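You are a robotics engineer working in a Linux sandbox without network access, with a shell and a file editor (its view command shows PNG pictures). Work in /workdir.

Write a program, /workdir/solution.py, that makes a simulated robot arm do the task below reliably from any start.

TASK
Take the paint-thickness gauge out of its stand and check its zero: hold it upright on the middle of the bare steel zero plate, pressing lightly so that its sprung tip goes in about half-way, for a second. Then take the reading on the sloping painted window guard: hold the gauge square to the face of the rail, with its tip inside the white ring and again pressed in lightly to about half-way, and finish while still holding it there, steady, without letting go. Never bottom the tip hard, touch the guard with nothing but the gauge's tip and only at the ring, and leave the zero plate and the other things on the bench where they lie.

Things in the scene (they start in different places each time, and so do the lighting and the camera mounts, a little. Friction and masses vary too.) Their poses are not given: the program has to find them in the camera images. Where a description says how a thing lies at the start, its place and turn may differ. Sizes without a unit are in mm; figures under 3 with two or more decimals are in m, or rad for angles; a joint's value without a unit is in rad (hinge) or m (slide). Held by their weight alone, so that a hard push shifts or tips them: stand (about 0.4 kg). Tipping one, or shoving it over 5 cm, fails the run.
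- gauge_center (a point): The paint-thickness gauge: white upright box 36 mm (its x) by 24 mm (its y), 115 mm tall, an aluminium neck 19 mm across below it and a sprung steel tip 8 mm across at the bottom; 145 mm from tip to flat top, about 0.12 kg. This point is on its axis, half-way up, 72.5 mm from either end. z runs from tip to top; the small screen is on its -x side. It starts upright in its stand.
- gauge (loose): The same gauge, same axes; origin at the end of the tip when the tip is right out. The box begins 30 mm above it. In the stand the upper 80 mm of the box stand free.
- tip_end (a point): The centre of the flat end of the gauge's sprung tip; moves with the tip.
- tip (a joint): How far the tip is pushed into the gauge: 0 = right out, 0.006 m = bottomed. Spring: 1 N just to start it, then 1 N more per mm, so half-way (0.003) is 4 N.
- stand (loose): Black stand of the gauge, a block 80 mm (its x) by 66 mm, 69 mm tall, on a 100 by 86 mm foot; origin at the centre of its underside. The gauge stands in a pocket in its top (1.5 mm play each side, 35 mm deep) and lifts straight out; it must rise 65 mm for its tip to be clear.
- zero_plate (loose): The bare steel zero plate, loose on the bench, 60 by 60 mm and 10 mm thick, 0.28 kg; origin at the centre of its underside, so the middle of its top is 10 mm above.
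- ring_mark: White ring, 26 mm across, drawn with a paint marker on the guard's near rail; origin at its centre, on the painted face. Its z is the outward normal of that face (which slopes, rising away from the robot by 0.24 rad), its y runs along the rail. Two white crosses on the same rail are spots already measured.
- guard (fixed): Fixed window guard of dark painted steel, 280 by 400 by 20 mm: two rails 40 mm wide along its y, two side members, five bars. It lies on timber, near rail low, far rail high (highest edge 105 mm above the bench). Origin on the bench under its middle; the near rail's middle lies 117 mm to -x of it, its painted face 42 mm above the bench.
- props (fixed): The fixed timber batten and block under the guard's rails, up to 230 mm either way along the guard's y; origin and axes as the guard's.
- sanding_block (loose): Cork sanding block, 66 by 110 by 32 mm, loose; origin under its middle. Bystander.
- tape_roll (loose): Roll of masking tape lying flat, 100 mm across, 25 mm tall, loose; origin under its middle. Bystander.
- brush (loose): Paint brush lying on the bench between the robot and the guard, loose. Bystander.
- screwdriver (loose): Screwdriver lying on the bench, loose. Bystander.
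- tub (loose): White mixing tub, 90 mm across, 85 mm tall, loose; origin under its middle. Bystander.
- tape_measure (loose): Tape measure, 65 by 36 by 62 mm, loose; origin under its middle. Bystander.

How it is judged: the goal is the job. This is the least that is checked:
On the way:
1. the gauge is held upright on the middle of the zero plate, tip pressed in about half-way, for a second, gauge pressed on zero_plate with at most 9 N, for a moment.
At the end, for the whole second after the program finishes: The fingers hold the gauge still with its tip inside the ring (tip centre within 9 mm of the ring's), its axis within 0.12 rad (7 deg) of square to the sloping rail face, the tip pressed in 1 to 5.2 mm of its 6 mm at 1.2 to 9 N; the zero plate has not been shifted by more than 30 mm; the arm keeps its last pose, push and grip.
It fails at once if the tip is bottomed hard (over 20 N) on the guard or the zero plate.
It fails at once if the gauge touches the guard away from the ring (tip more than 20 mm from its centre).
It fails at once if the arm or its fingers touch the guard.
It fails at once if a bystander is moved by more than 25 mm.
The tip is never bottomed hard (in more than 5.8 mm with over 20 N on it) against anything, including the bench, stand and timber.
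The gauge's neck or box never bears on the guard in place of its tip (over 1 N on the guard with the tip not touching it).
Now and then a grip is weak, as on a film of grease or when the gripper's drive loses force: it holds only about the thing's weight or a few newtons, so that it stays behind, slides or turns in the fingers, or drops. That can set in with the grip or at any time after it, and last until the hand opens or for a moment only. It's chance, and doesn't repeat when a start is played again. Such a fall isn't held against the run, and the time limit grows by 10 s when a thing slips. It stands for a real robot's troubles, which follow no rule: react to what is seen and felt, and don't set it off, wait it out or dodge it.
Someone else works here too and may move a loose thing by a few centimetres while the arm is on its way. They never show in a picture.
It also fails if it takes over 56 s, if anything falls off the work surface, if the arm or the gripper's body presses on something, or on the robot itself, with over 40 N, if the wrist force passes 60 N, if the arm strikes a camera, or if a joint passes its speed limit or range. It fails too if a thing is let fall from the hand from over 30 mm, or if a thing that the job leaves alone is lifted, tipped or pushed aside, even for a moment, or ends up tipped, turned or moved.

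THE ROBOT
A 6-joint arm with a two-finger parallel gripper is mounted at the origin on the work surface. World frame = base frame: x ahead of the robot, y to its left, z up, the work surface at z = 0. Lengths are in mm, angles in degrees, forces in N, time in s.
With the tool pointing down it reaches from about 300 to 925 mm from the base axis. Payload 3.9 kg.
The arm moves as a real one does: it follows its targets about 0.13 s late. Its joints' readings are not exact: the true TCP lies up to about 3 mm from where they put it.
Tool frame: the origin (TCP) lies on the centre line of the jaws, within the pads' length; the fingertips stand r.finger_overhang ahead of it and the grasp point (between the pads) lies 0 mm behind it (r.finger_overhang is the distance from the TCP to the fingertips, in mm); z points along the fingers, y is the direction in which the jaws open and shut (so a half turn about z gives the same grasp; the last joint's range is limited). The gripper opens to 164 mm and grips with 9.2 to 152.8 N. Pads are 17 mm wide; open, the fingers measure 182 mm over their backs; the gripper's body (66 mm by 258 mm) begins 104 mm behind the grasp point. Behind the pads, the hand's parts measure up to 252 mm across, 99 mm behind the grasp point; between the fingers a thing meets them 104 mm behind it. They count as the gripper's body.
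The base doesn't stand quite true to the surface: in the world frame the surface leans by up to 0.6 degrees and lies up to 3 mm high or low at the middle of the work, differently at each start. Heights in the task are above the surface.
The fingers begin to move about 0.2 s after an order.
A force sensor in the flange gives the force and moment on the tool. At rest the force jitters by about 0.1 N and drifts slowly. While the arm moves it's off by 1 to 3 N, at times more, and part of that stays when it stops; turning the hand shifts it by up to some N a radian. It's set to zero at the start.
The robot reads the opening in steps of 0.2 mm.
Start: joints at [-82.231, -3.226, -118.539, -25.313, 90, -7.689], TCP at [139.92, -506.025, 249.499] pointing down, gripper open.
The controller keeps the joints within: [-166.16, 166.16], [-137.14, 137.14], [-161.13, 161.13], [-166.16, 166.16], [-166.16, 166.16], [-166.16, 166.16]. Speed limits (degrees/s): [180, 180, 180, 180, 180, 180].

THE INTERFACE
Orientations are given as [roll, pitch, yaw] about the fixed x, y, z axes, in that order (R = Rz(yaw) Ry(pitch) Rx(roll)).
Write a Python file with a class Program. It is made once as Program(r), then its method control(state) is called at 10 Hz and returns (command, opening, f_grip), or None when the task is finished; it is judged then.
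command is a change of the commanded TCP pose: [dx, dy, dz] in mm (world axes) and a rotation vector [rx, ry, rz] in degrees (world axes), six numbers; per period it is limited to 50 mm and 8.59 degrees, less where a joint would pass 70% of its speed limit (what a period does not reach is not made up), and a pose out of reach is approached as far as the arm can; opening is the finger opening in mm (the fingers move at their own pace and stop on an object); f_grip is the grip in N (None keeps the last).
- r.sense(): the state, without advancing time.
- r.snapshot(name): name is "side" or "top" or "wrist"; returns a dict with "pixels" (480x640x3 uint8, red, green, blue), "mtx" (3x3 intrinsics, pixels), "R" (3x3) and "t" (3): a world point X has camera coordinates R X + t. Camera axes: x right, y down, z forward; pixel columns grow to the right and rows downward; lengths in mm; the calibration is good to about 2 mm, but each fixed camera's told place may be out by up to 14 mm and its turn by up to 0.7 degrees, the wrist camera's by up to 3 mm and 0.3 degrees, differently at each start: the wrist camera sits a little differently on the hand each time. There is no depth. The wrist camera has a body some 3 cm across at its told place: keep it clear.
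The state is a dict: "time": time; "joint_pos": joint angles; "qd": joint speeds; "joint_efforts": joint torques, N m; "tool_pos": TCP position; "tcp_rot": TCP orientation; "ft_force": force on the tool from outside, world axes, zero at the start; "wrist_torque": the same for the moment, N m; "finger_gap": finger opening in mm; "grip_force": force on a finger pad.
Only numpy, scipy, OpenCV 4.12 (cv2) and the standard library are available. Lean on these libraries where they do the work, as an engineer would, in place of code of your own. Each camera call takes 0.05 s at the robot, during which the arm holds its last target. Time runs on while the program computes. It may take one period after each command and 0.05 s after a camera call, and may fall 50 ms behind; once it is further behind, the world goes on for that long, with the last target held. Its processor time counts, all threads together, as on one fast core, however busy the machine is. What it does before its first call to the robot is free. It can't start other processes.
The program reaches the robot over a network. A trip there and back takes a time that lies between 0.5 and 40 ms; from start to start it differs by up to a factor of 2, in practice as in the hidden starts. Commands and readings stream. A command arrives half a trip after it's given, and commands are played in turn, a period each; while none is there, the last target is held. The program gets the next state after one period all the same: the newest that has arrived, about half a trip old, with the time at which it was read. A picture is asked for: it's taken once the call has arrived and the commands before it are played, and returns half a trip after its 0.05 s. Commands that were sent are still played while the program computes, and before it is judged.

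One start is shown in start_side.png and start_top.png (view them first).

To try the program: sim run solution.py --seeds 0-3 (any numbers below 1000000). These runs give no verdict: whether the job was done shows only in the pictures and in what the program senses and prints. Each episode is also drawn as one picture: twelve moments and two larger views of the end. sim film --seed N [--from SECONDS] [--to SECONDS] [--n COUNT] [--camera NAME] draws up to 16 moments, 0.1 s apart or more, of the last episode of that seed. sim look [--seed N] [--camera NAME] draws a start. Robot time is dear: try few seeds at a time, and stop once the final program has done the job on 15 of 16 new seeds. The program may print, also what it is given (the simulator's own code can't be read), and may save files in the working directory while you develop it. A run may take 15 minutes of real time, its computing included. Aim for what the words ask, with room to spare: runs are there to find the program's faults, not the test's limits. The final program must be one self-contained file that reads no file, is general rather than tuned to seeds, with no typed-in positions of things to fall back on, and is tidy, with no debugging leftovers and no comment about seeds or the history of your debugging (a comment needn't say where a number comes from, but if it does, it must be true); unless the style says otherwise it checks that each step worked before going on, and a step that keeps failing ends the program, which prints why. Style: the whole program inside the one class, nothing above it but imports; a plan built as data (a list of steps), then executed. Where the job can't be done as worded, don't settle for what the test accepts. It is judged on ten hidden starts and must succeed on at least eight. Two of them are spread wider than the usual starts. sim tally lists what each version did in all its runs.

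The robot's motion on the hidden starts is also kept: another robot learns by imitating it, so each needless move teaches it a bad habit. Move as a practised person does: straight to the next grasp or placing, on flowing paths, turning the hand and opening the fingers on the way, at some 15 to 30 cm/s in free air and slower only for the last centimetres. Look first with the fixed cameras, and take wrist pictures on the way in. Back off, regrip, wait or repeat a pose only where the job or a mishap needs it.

View /workdir/start_side.png

View /workdir/start_top.png

```bash
cd /workdir; ls -la; sim --help; sim run --help; sim look --help; sim film --help; nproc; python3 -V
```

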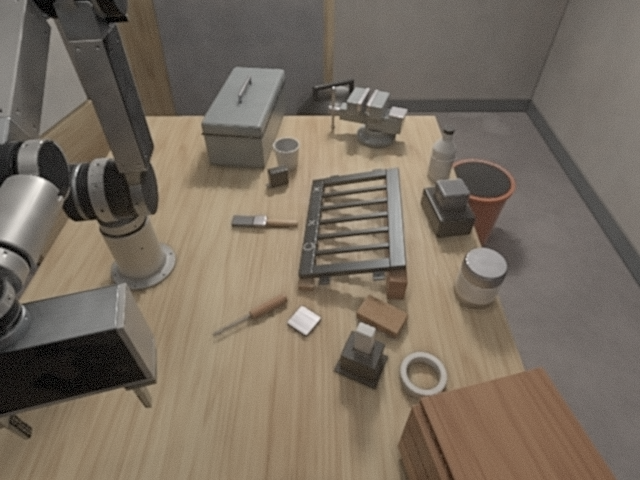

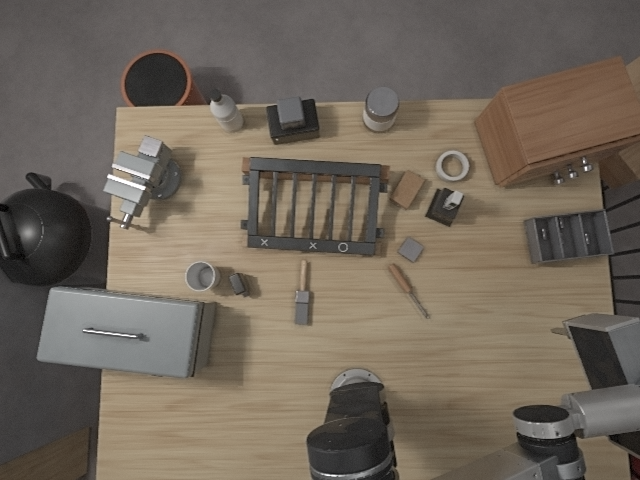

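```text
total 836
drwxr-xr-x  3 agent agent   4096 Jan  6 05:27 .
drwxr-xr-x 23 root  root    4096 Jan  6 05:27 ..
drwxr-xr-x  2 agent agent   4096 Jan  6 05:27 pics
-rw-r--r--  1 agent agent 446988 Jan  1  1970 start_side.png
-rw-r--r--  1 agent agent 391097 Jan  1  1970 start_top.png
usage: sim [-h] {run,look,film,tally} ...

positional arguments:
  {run,look,film,tally}

options:
  -h, --help            show this help message and exit
usage: sim run [-h] [--seeds SEEDS] [--film] program

positional arguments:
  program

options:
  -h, --help     show this help message and exit
  --seeds SEEDS
  --film
usage: sim look [-h] [--seed SEED] [--camera CAMERA]

options:
  -h, --help       show this help message and exit
  --seed SEED
  --camera CAMERA
usage: sim film [-h] [--seed SEED] [--from START] [--to STOP] [--n N]
                [--camera CAMERA]

options:
  -h, --help       show this help message and exit
  --seed SEED
  --from START
  --to STOP
  --n N
  --camera CAMERA
4
Python 3.13.15
```

```bash
cd /workdir; for s in 0 1 2 3; do sim look --seed $s; done; sim look --seed 0 --camera wrist; ls pics; sim tally; python3 -c "import matplotlib; print(1)"; python3 -c "import PIL; print(1)"
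```

```text
picture: /workdir/pics/look_1.png
picture: /workdir/pics/look_2.png
picture: /workdir/pics/look_3.png
picture: /workdir/pics/look_4.png
picture: /workdir/pics/look_5.png
look_1.png
look_2.png
look_3.png
look_4.png
look_5.png
no runs yet
1
Traceback (most recent call last):
  File "<string>", line 1, in <module>
    import matplotlib; print(1)
    ^^^^^^^^^^^^^^^^^
ModuleNotFoundError: No module named 'matplotlib'
```

View /workdir/pics/look_1.png

View /workdir/pics/look_2.png

View /workdir/pics/look_3.png

View /workdir/pics/look_5.png

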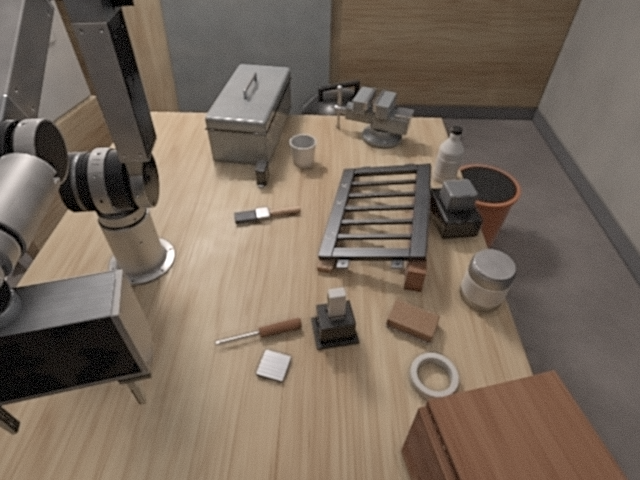

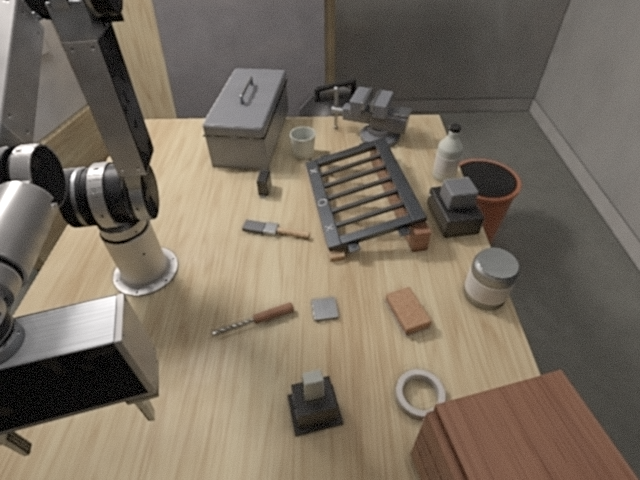

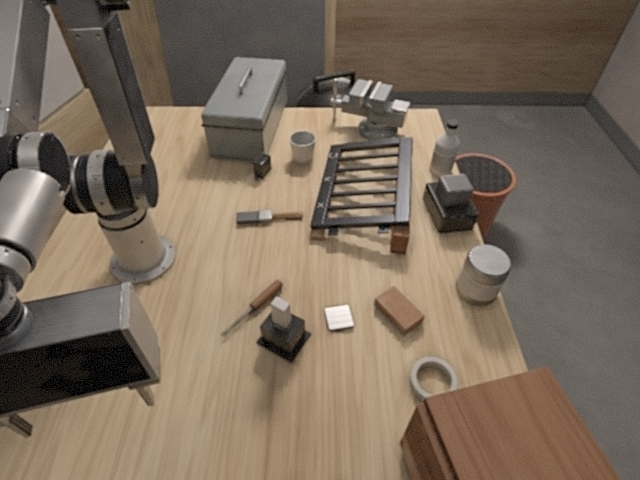

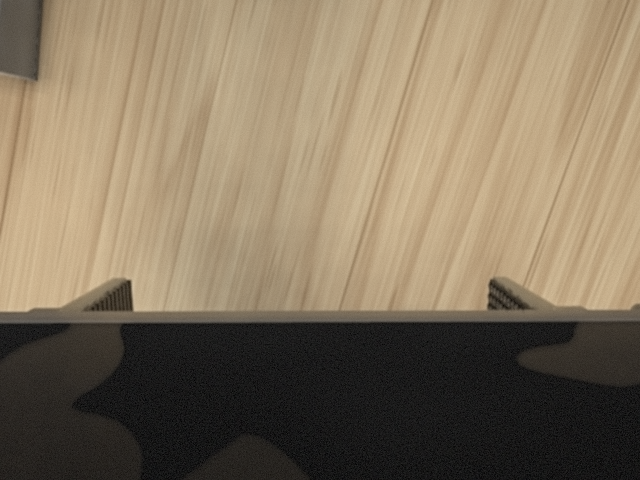

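```bash
cd /workdir; mkdir -p dev data; cat > dev/cap.py <<'E'
import numpy as np, pickle, time, os
class Program:
    def __init__(s,r):
        s.r=r
        d={n:r.snapshot(n) for n in ('side','top','wrist')}
        d['state']=r.sense()
        k=len([f for f in os.listdir('/workdir/data') if f.startswith('start')])
        pickle.dump(d,open('/workdir/data/start_%d.pkl'%time.time_ns(),'wb'))
        np.set_printoptions(precision=3,suppress=True)
        for n in ('side','top','wrist'):
            print(n,d[n]['mtx'].ravel(),-d[n]['R'].T@d[n]['t'],d[n]['R'].ravel(), list(d[n].keys()))
        print(d['state'],r.finger_overhang,[a for a in dir(r) if a[0]!='_'])
    def control(s,st): return None
E
sim run dev/cap.py --seeds 0-1; ls data
```

```text
seed 0: ran (1.47 s)
  peaks (forces smoothed over 0.04 s; joint_speed as a share of its limit): {'wrist_N': 0.05, 'joint_speed': 0.0}
  printed:
    side [423.785   0.    318.699   0.    423.785 229.588   0.      0.      1.   ] [ 490.995 -759.538  860.593] [ 1.     0.025  0.     0.017 -0.692 -0.722 -0.018  0.722 -0.692] ['pixels', 'mtx', 'R', 't']
    top [383.542   0.    326.973   0.    383.542 239.389   0.      0.      1.   ] [ 355.918   54.716 1213.898] [-0.013 -1.    -0.004 -0.994  0.013 -0.107  0.107  0.003 -0.994] ['pixels', 'mtx', 'R', 't']
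    wrist [519.565   0.    316.515   0.    519.565 245.042   0.      0.      1.   ] [ 153.427 -571.576  471.358] [-0.964 -0.267  0.    -0.262  0.945  0.193 -0.052  0.186 -0.981] ['pixels', 'mtx', 'R', 't']
    {'time': 0.1667, 'joint_pos': array([ -82.229,   -3.223, -118.539,  -25.289,   90.   ,   -7.689]), 'qd': array([-0.001,  0.   ,  0.111,  0.067, -0.057,  0.034]), 'joint_efforts': array([ -0.042, -31.151,  33.251,  -7.78 ,  -0.023,  -0.056]), 'tool_pos': array([ 139.922, -505.896,  249.382]), 'tcp_rot': array([-179.996,    0.027,  -74.54 ]), 'ft_force': array([ 0.189, -0.038,  0.06 ]), 'wrist_torque': array([0.001, 0.005, 0.   ]), 'grip_force': 0.0, 'finger_gap': 164.052} 11.0 ['PlanningError', 'finger_overhang', 'sense', 'snapshot']
seed 1: ran (1.46 s)
  peaks (forces smoothed over 0.04 s; joint_speed as a share of its limit): {'wrist_N': 0.03, 'joint_speed': 0.0}
  printed:
    side [423.785   0.    318.699   0.    423.785 229.588   0.      0.      1.   ] [ 497.909 -740.757  877.985] [ 0.999 -0.003 -0.032 -0.025 -0.708 -0.706 -0.02   0.706 -0.708] ['pixels', 'mtx', 'R', 't']
    top [383.542   0.    326.973   0.    383.542 239.389   0.      0.      1.   ] [ 338.466   75.737 1226.947] [-0.02  -1.    -0.008 -0.994  0.021 -0.109  0.109  0.005 -0.994] ['pixels', 'mtx', 'R', 't']
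    wrist [519.565   0.    316.515   0.    519.565 245.042   0.      0.      1.   ] [ 153.415 -571.499  470.815] [-0.964 -0.267 -0.    -0.262  0.945  0.194 -0.052  0.187 -0.981] ['pixels', 'mtx', 'R', 't']
    {'time': 0.1583, 'joint_pos': array([ -82.231,   -3.206, -118.576,  -25.289,   89.999,   -7.689]), 'qd': array([ 0.102, -0.008,  0.014,  0.024,  0.011,  0.095]), 'joint_efforts': array([  0.316, -26.731,  29.533,  -7.746,  -0.005,  -0.032]), 'tool_pos': array([ 139.861, -505.607,  248.877]), 'tcp_rot': array([-179.99 ,    0.08 ,  -74.541]), 'ft_force': array([ 0.021,  0.193, -0.078]), 'wrist_torque': array([ 0.001,  0.01 , -0.002]), 'grip_force': 0.0, 'finger_gap': 164.052} 11.0 ['PlanningError', 'finger_overhang', 'sense', 'snapshot']
2 run
start_1799213357169786026.pkl
start_1799213357196659737.pkl
```

```bash
cd /workdir; sim run dev/cap.py --seeds 2-23 >/dev/null; ls data | wc -l; ls pics | head -50; cat > dev/m.py <<'E'
import pickle,glob,cv2,numpy as np
from scipy.spatial.transform import Rotation as Ro
np.set_printoptions(precision=3,suppress=True)
D=[pickle.load(open(f,'rb')) for f in sorted(glob.glob('data/start_*'))]
def ortho(c,z,x0,x1,y0,y1,s):
    ys=np.arange(y1,y0,-s);xs=np.arange(x1,x0,-s)
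    Y,X=np.meshgrid(ys,xs)
    P=np.stack([X,Y,np.full_like(X,z)],-1)@c['R'].T+c['t']
    p=P@c['mtx'].T
    return cv2.remap(c['pixels'],(p[...,0]/p[...,2]).astype('f4'),(p[...,1]/p[...,2]).astype('f4'),cv2.INTER_CUBIC)
ims=[ortho(d['top'],10.,250,900,-600,400,2.) for d in D]
for k in range(2):
  cv2.imwrite(f'dev/o{k}.png',np.vstack([np.hstack(ims[k*12+i*3:k*12+i*3+3]) for i in range(4)])[...,::-1])
for d in D[:6]:
    s=d['state'];R=Ro.from_euler('xyz',s['tcp_rot'],degrees=True).as_matrix();c=d['wrist']
    print(R.T@(-c['R'].T@c['t']-s['tool_pos']),(c['R']@R).ravel())
E
python3 dev/m.py
```

View /workdir/dev/o0.png

View /workdir/dev/o1.png

```text
24
look_1.png
look_2.png
look_3.png
look_4.png
look_5.png
[  66.81     4.46  -222.032] [ 0.001  1.    -0.    -0.981  0.001 -0.193 -0.193  0.     0.981]
[  66.8      4.476 -222.008] [ 0.001  1.    -0.    -0.981  0.001 -0.193 -0.193  0.     0.981]
[  66.809    4.452 -221.972] [ 0.001  1.    -0.    -0.981  0.001 -0.193 -0.193  0.     0.981]
[  66.824    4.449 -221.99 ] [ 0.001  1.    -0.    -0.981  0.001 -0.193 -0.193  0.     0.981]
[  66.816    4.47  -221.967] [ 0.001  1.    -0.    -0.981  0.001 -0.193 -0.193  0.     0.981]
[  66.817    4.448 -222.015] [ 0.001  1.    -0.    -0.981  0.001 -0.193 -0.193  0.     0.981]
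```

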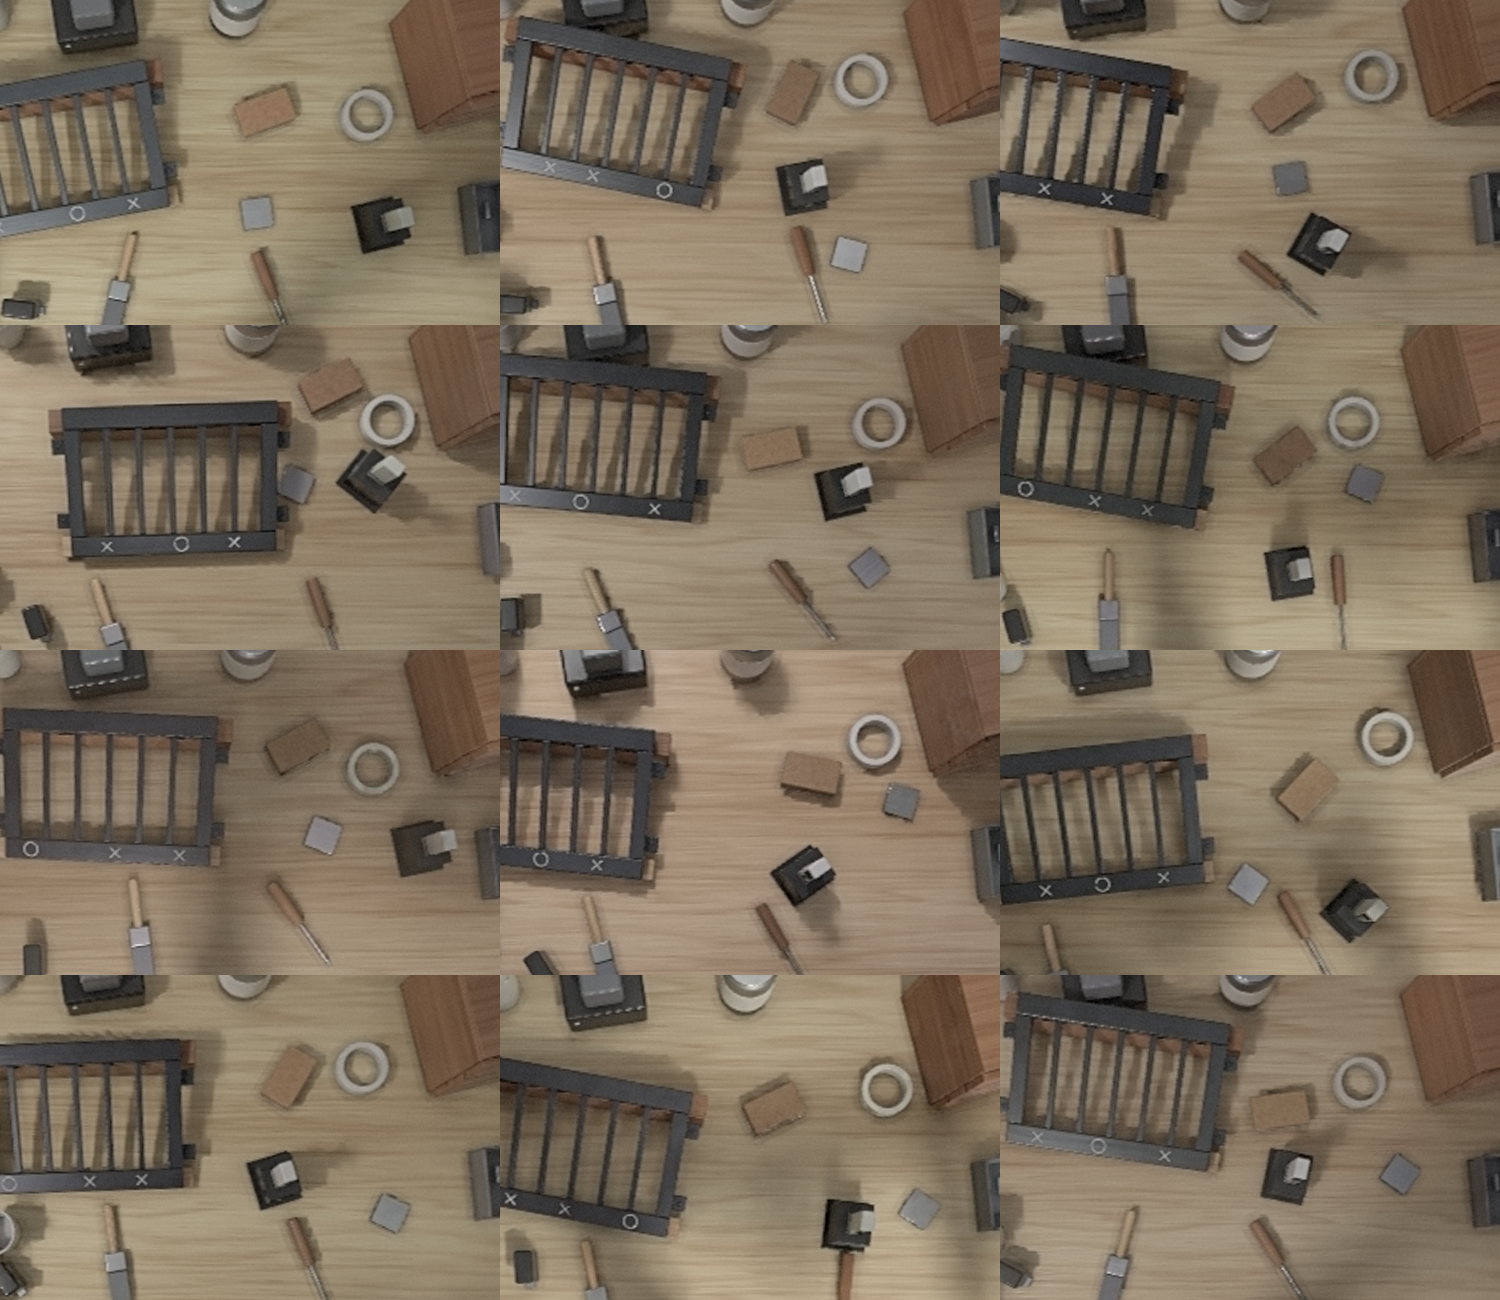

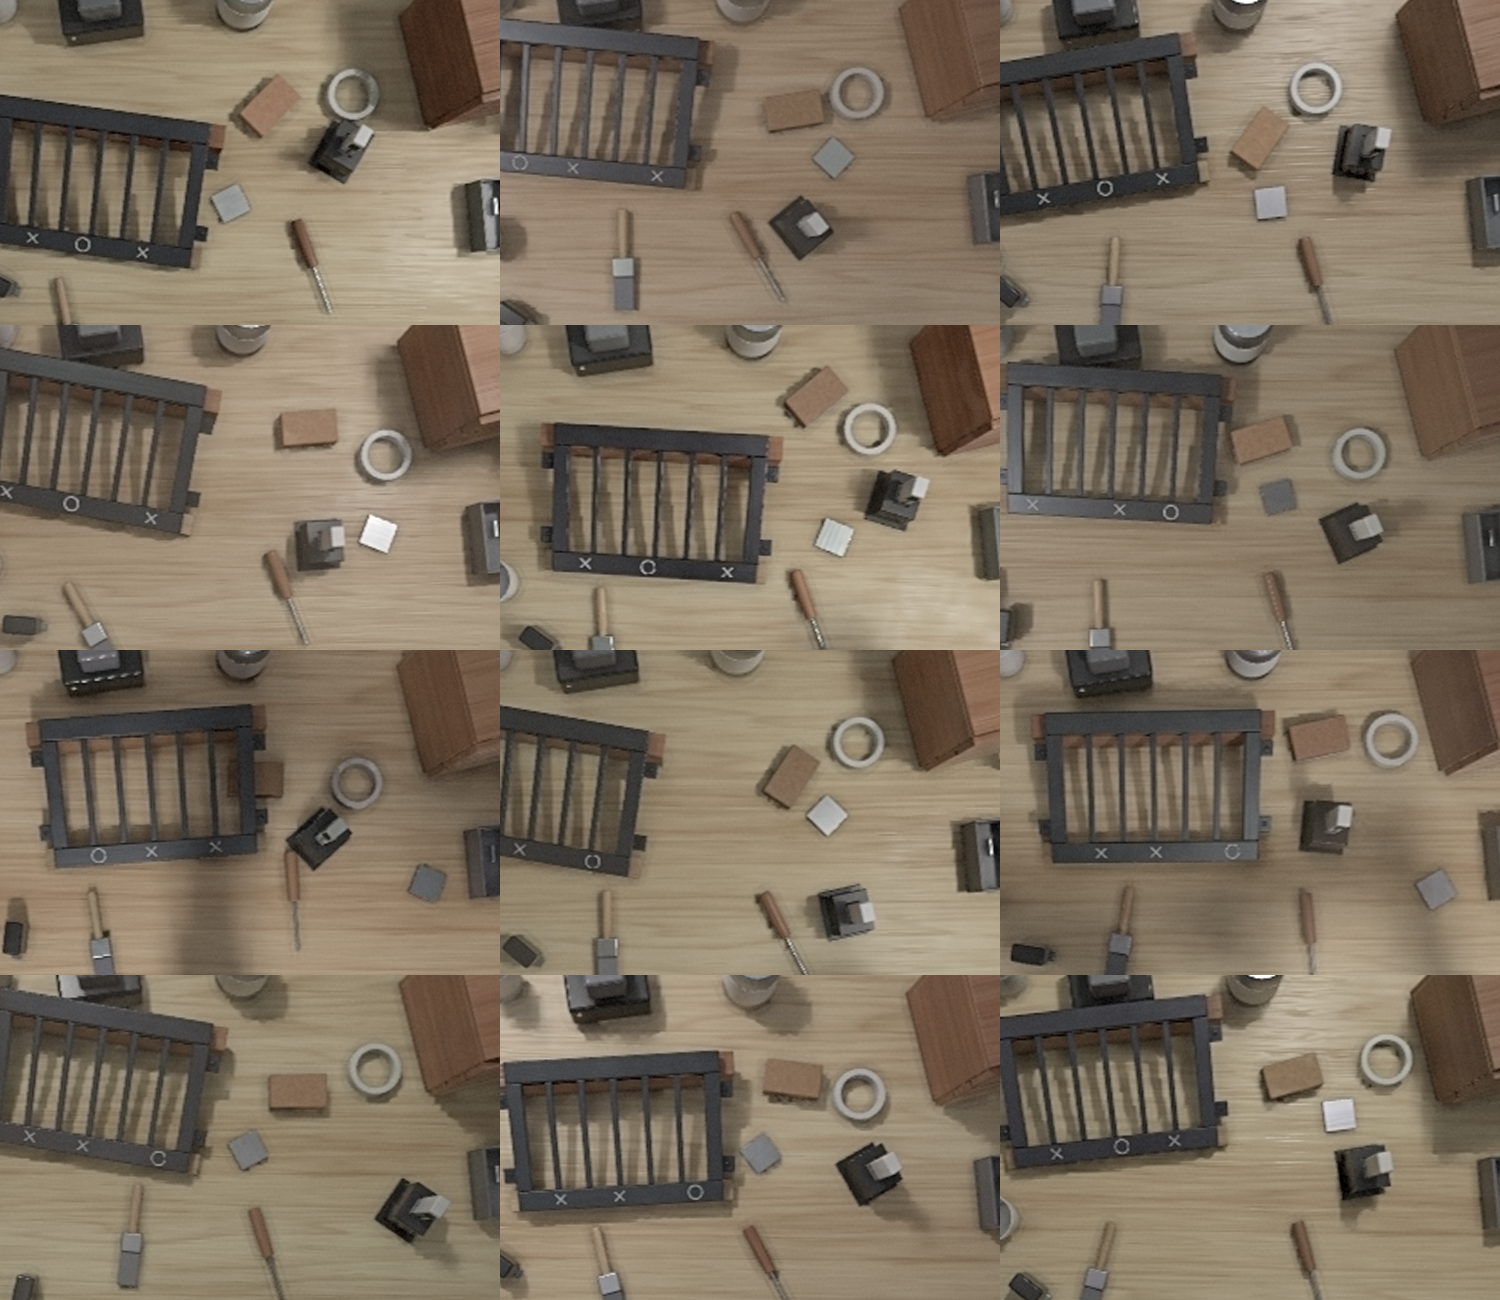

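```bash
cd /workdir; cat > dev/c.py <<'E'
import pickle,glob,cv2,numpy as np,time
from scipy.spatial.transform import Rotation as Ro
np.set_printoptions(precision=2,suppress=True)
D=[pickle.load(open(f,'rb')) for f in sorted(glob.glob('data/start_*'))]
ims=[]
for d in D[:24]:
    a=d['top']['pixels'][150:300,370:530]; b=d['side']['pixels'][270:440,230:410]
    ims.append(np.vstack([cv2.resize(a,(300,281),interpolation=cv2.INTER_CUBIC),cv2.resize(b,(300,283),interpolation=cv2.INTER_CUBIC)]))
cv2.imwrite('dev/o0.png',np.vstack([np.hstack(ims[12+i*6:12+i*6+6]) for i in range(2)])[...,::-1])
d=D[0]
cv2.imwrite('dev/o1.png',cv2.resize(np.hstack([d['top']['pixels'][30:300,400:],d['side']['pixels'][210:480,340:]]),None,fx=3,fy=3,interpolation=cv2.INTER_CUBIC)[...,::-1])
E
python3 dev/c.py
```

View /workdir/dev/o0.png

View /workdir/dev/o1.png

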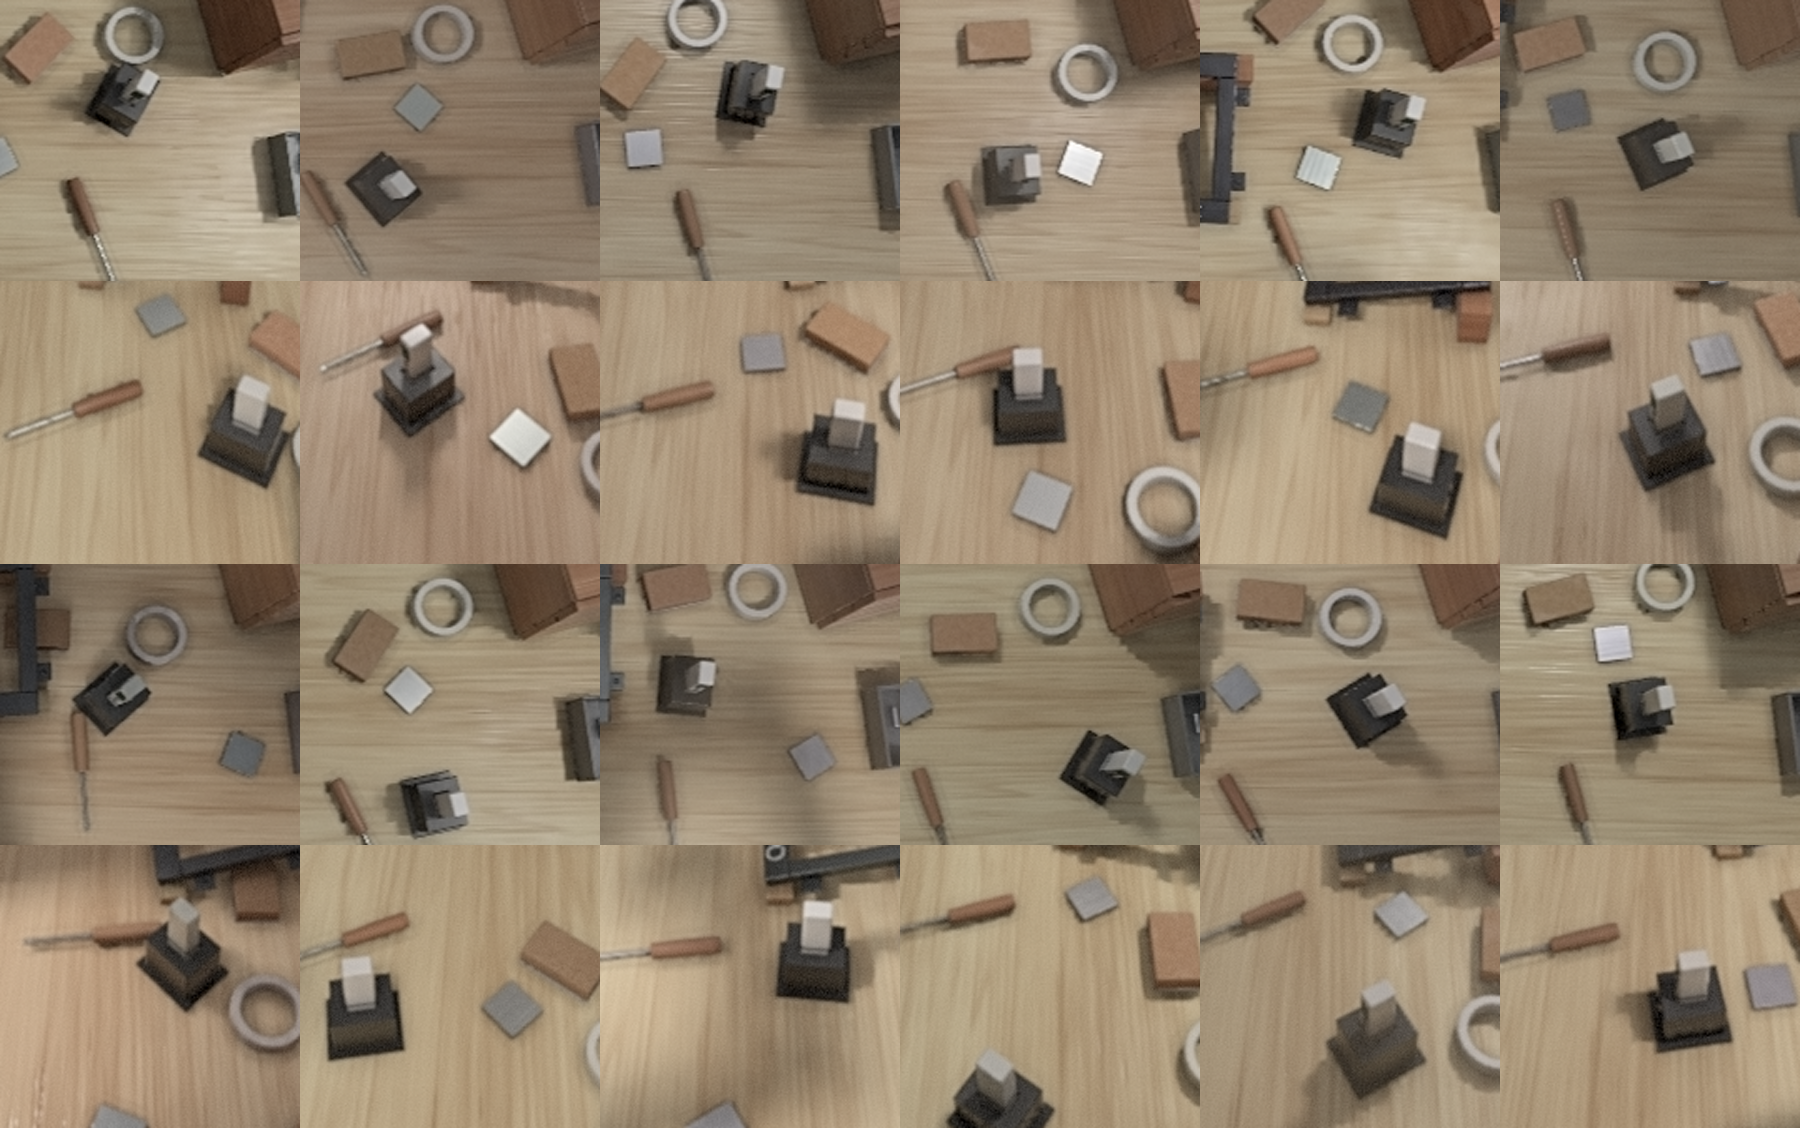

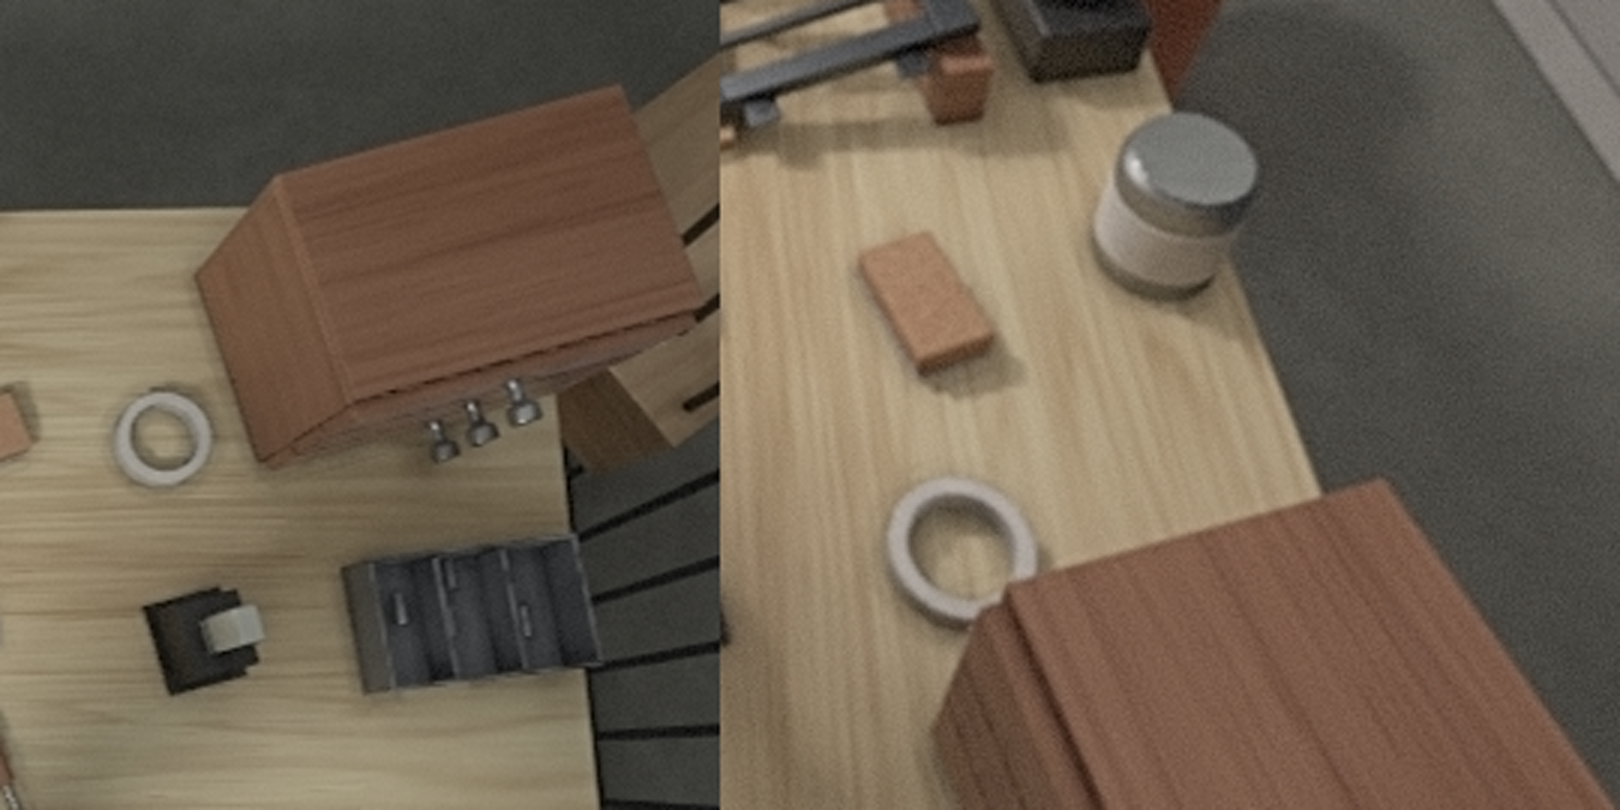

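```bash
cd /workdir; cat > dev/v.py <<'E'
import pickle,glob,cv2,numpy as np,time
from scipy.spatial.transform import Rotation as Ro
np.set_printoptions(precision=2,suppress=True)
cv2.setNumThreads(1)
def proj(c,X):
    p=(np.asarray(X,float)@c['R'].T+c['t'])@c['mtx'].T
    return p[...,:2]/p[...,2:]
def plan_view(c,img,z,corner,size,step):
    H=c['mtx']@np.column_stack([c['R'][:,0]*step,c['R'][:,1]*step,c['R']@[corner[0],corner[1],z]+c['t']])
    return cv2.warpPerspective(img,H,size,flags=cv2.INTER_LINEAR|cv2.WARP_INVERSE_MAP)
def tones(px):
    f=cv2.GaussianBlur(px,(0,0),0.8).astype('f4')
    lum=f.mean(2); warm=(f[...,0]-f[...,2])/(lum+25)
    return lum,warm
if __name__=='__main__':
    D=[pickle.load(open(f,'rb')) for f in sorted(glob.glob('data/start_*'))]
    def tri(d,a,b):
        P=[d[n]['mtx']@np.column_stack([d[n]['R'],d[n]['t']]) for n in('top','side')]
        X=cv2.triangulatePoints(P[0],P[1],np.array(a,float),np.array(b,float)).ravel();return X[:3]/X[3]
    print(tri(D[0],(516.7,163.3),(436,406)),tri(D[0],(492,89),(561,370)))
    ims=[]
    for d in D[12:24]:
        lum,warm=tones(d['top']['pixels'])
        w=np.median(warm[130:350,200:550]); print(w,np.median(lum[130:350,200:550]))
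        ims.append(np.clip(warm/w*150+50,0,255).astype('u1')[100:340,130:600])
    cv2.imwrite('dev/o0.png',np.vstack([np.hstack(ims[i*3:i*3+3]) for i in range(4)]))
E
python3 dev/v.py
```

View /workdir/dev/o0.png

```text
[ 664.18 -455.92  174.5 ] [ 886.18 -400.6   178.17]
0.22986247 135.0
0.23863637 117.666664
0.2173913 125.0
0.23563218 137.0
0.23034735 135.33333
0.22004889 116.333336
0.25544554 117.666664
0.23281595 132.66667
0.23319326 113.333336
0.23170732 121.333336
0.22921346 128.33333
0.23287672 130.66667
```

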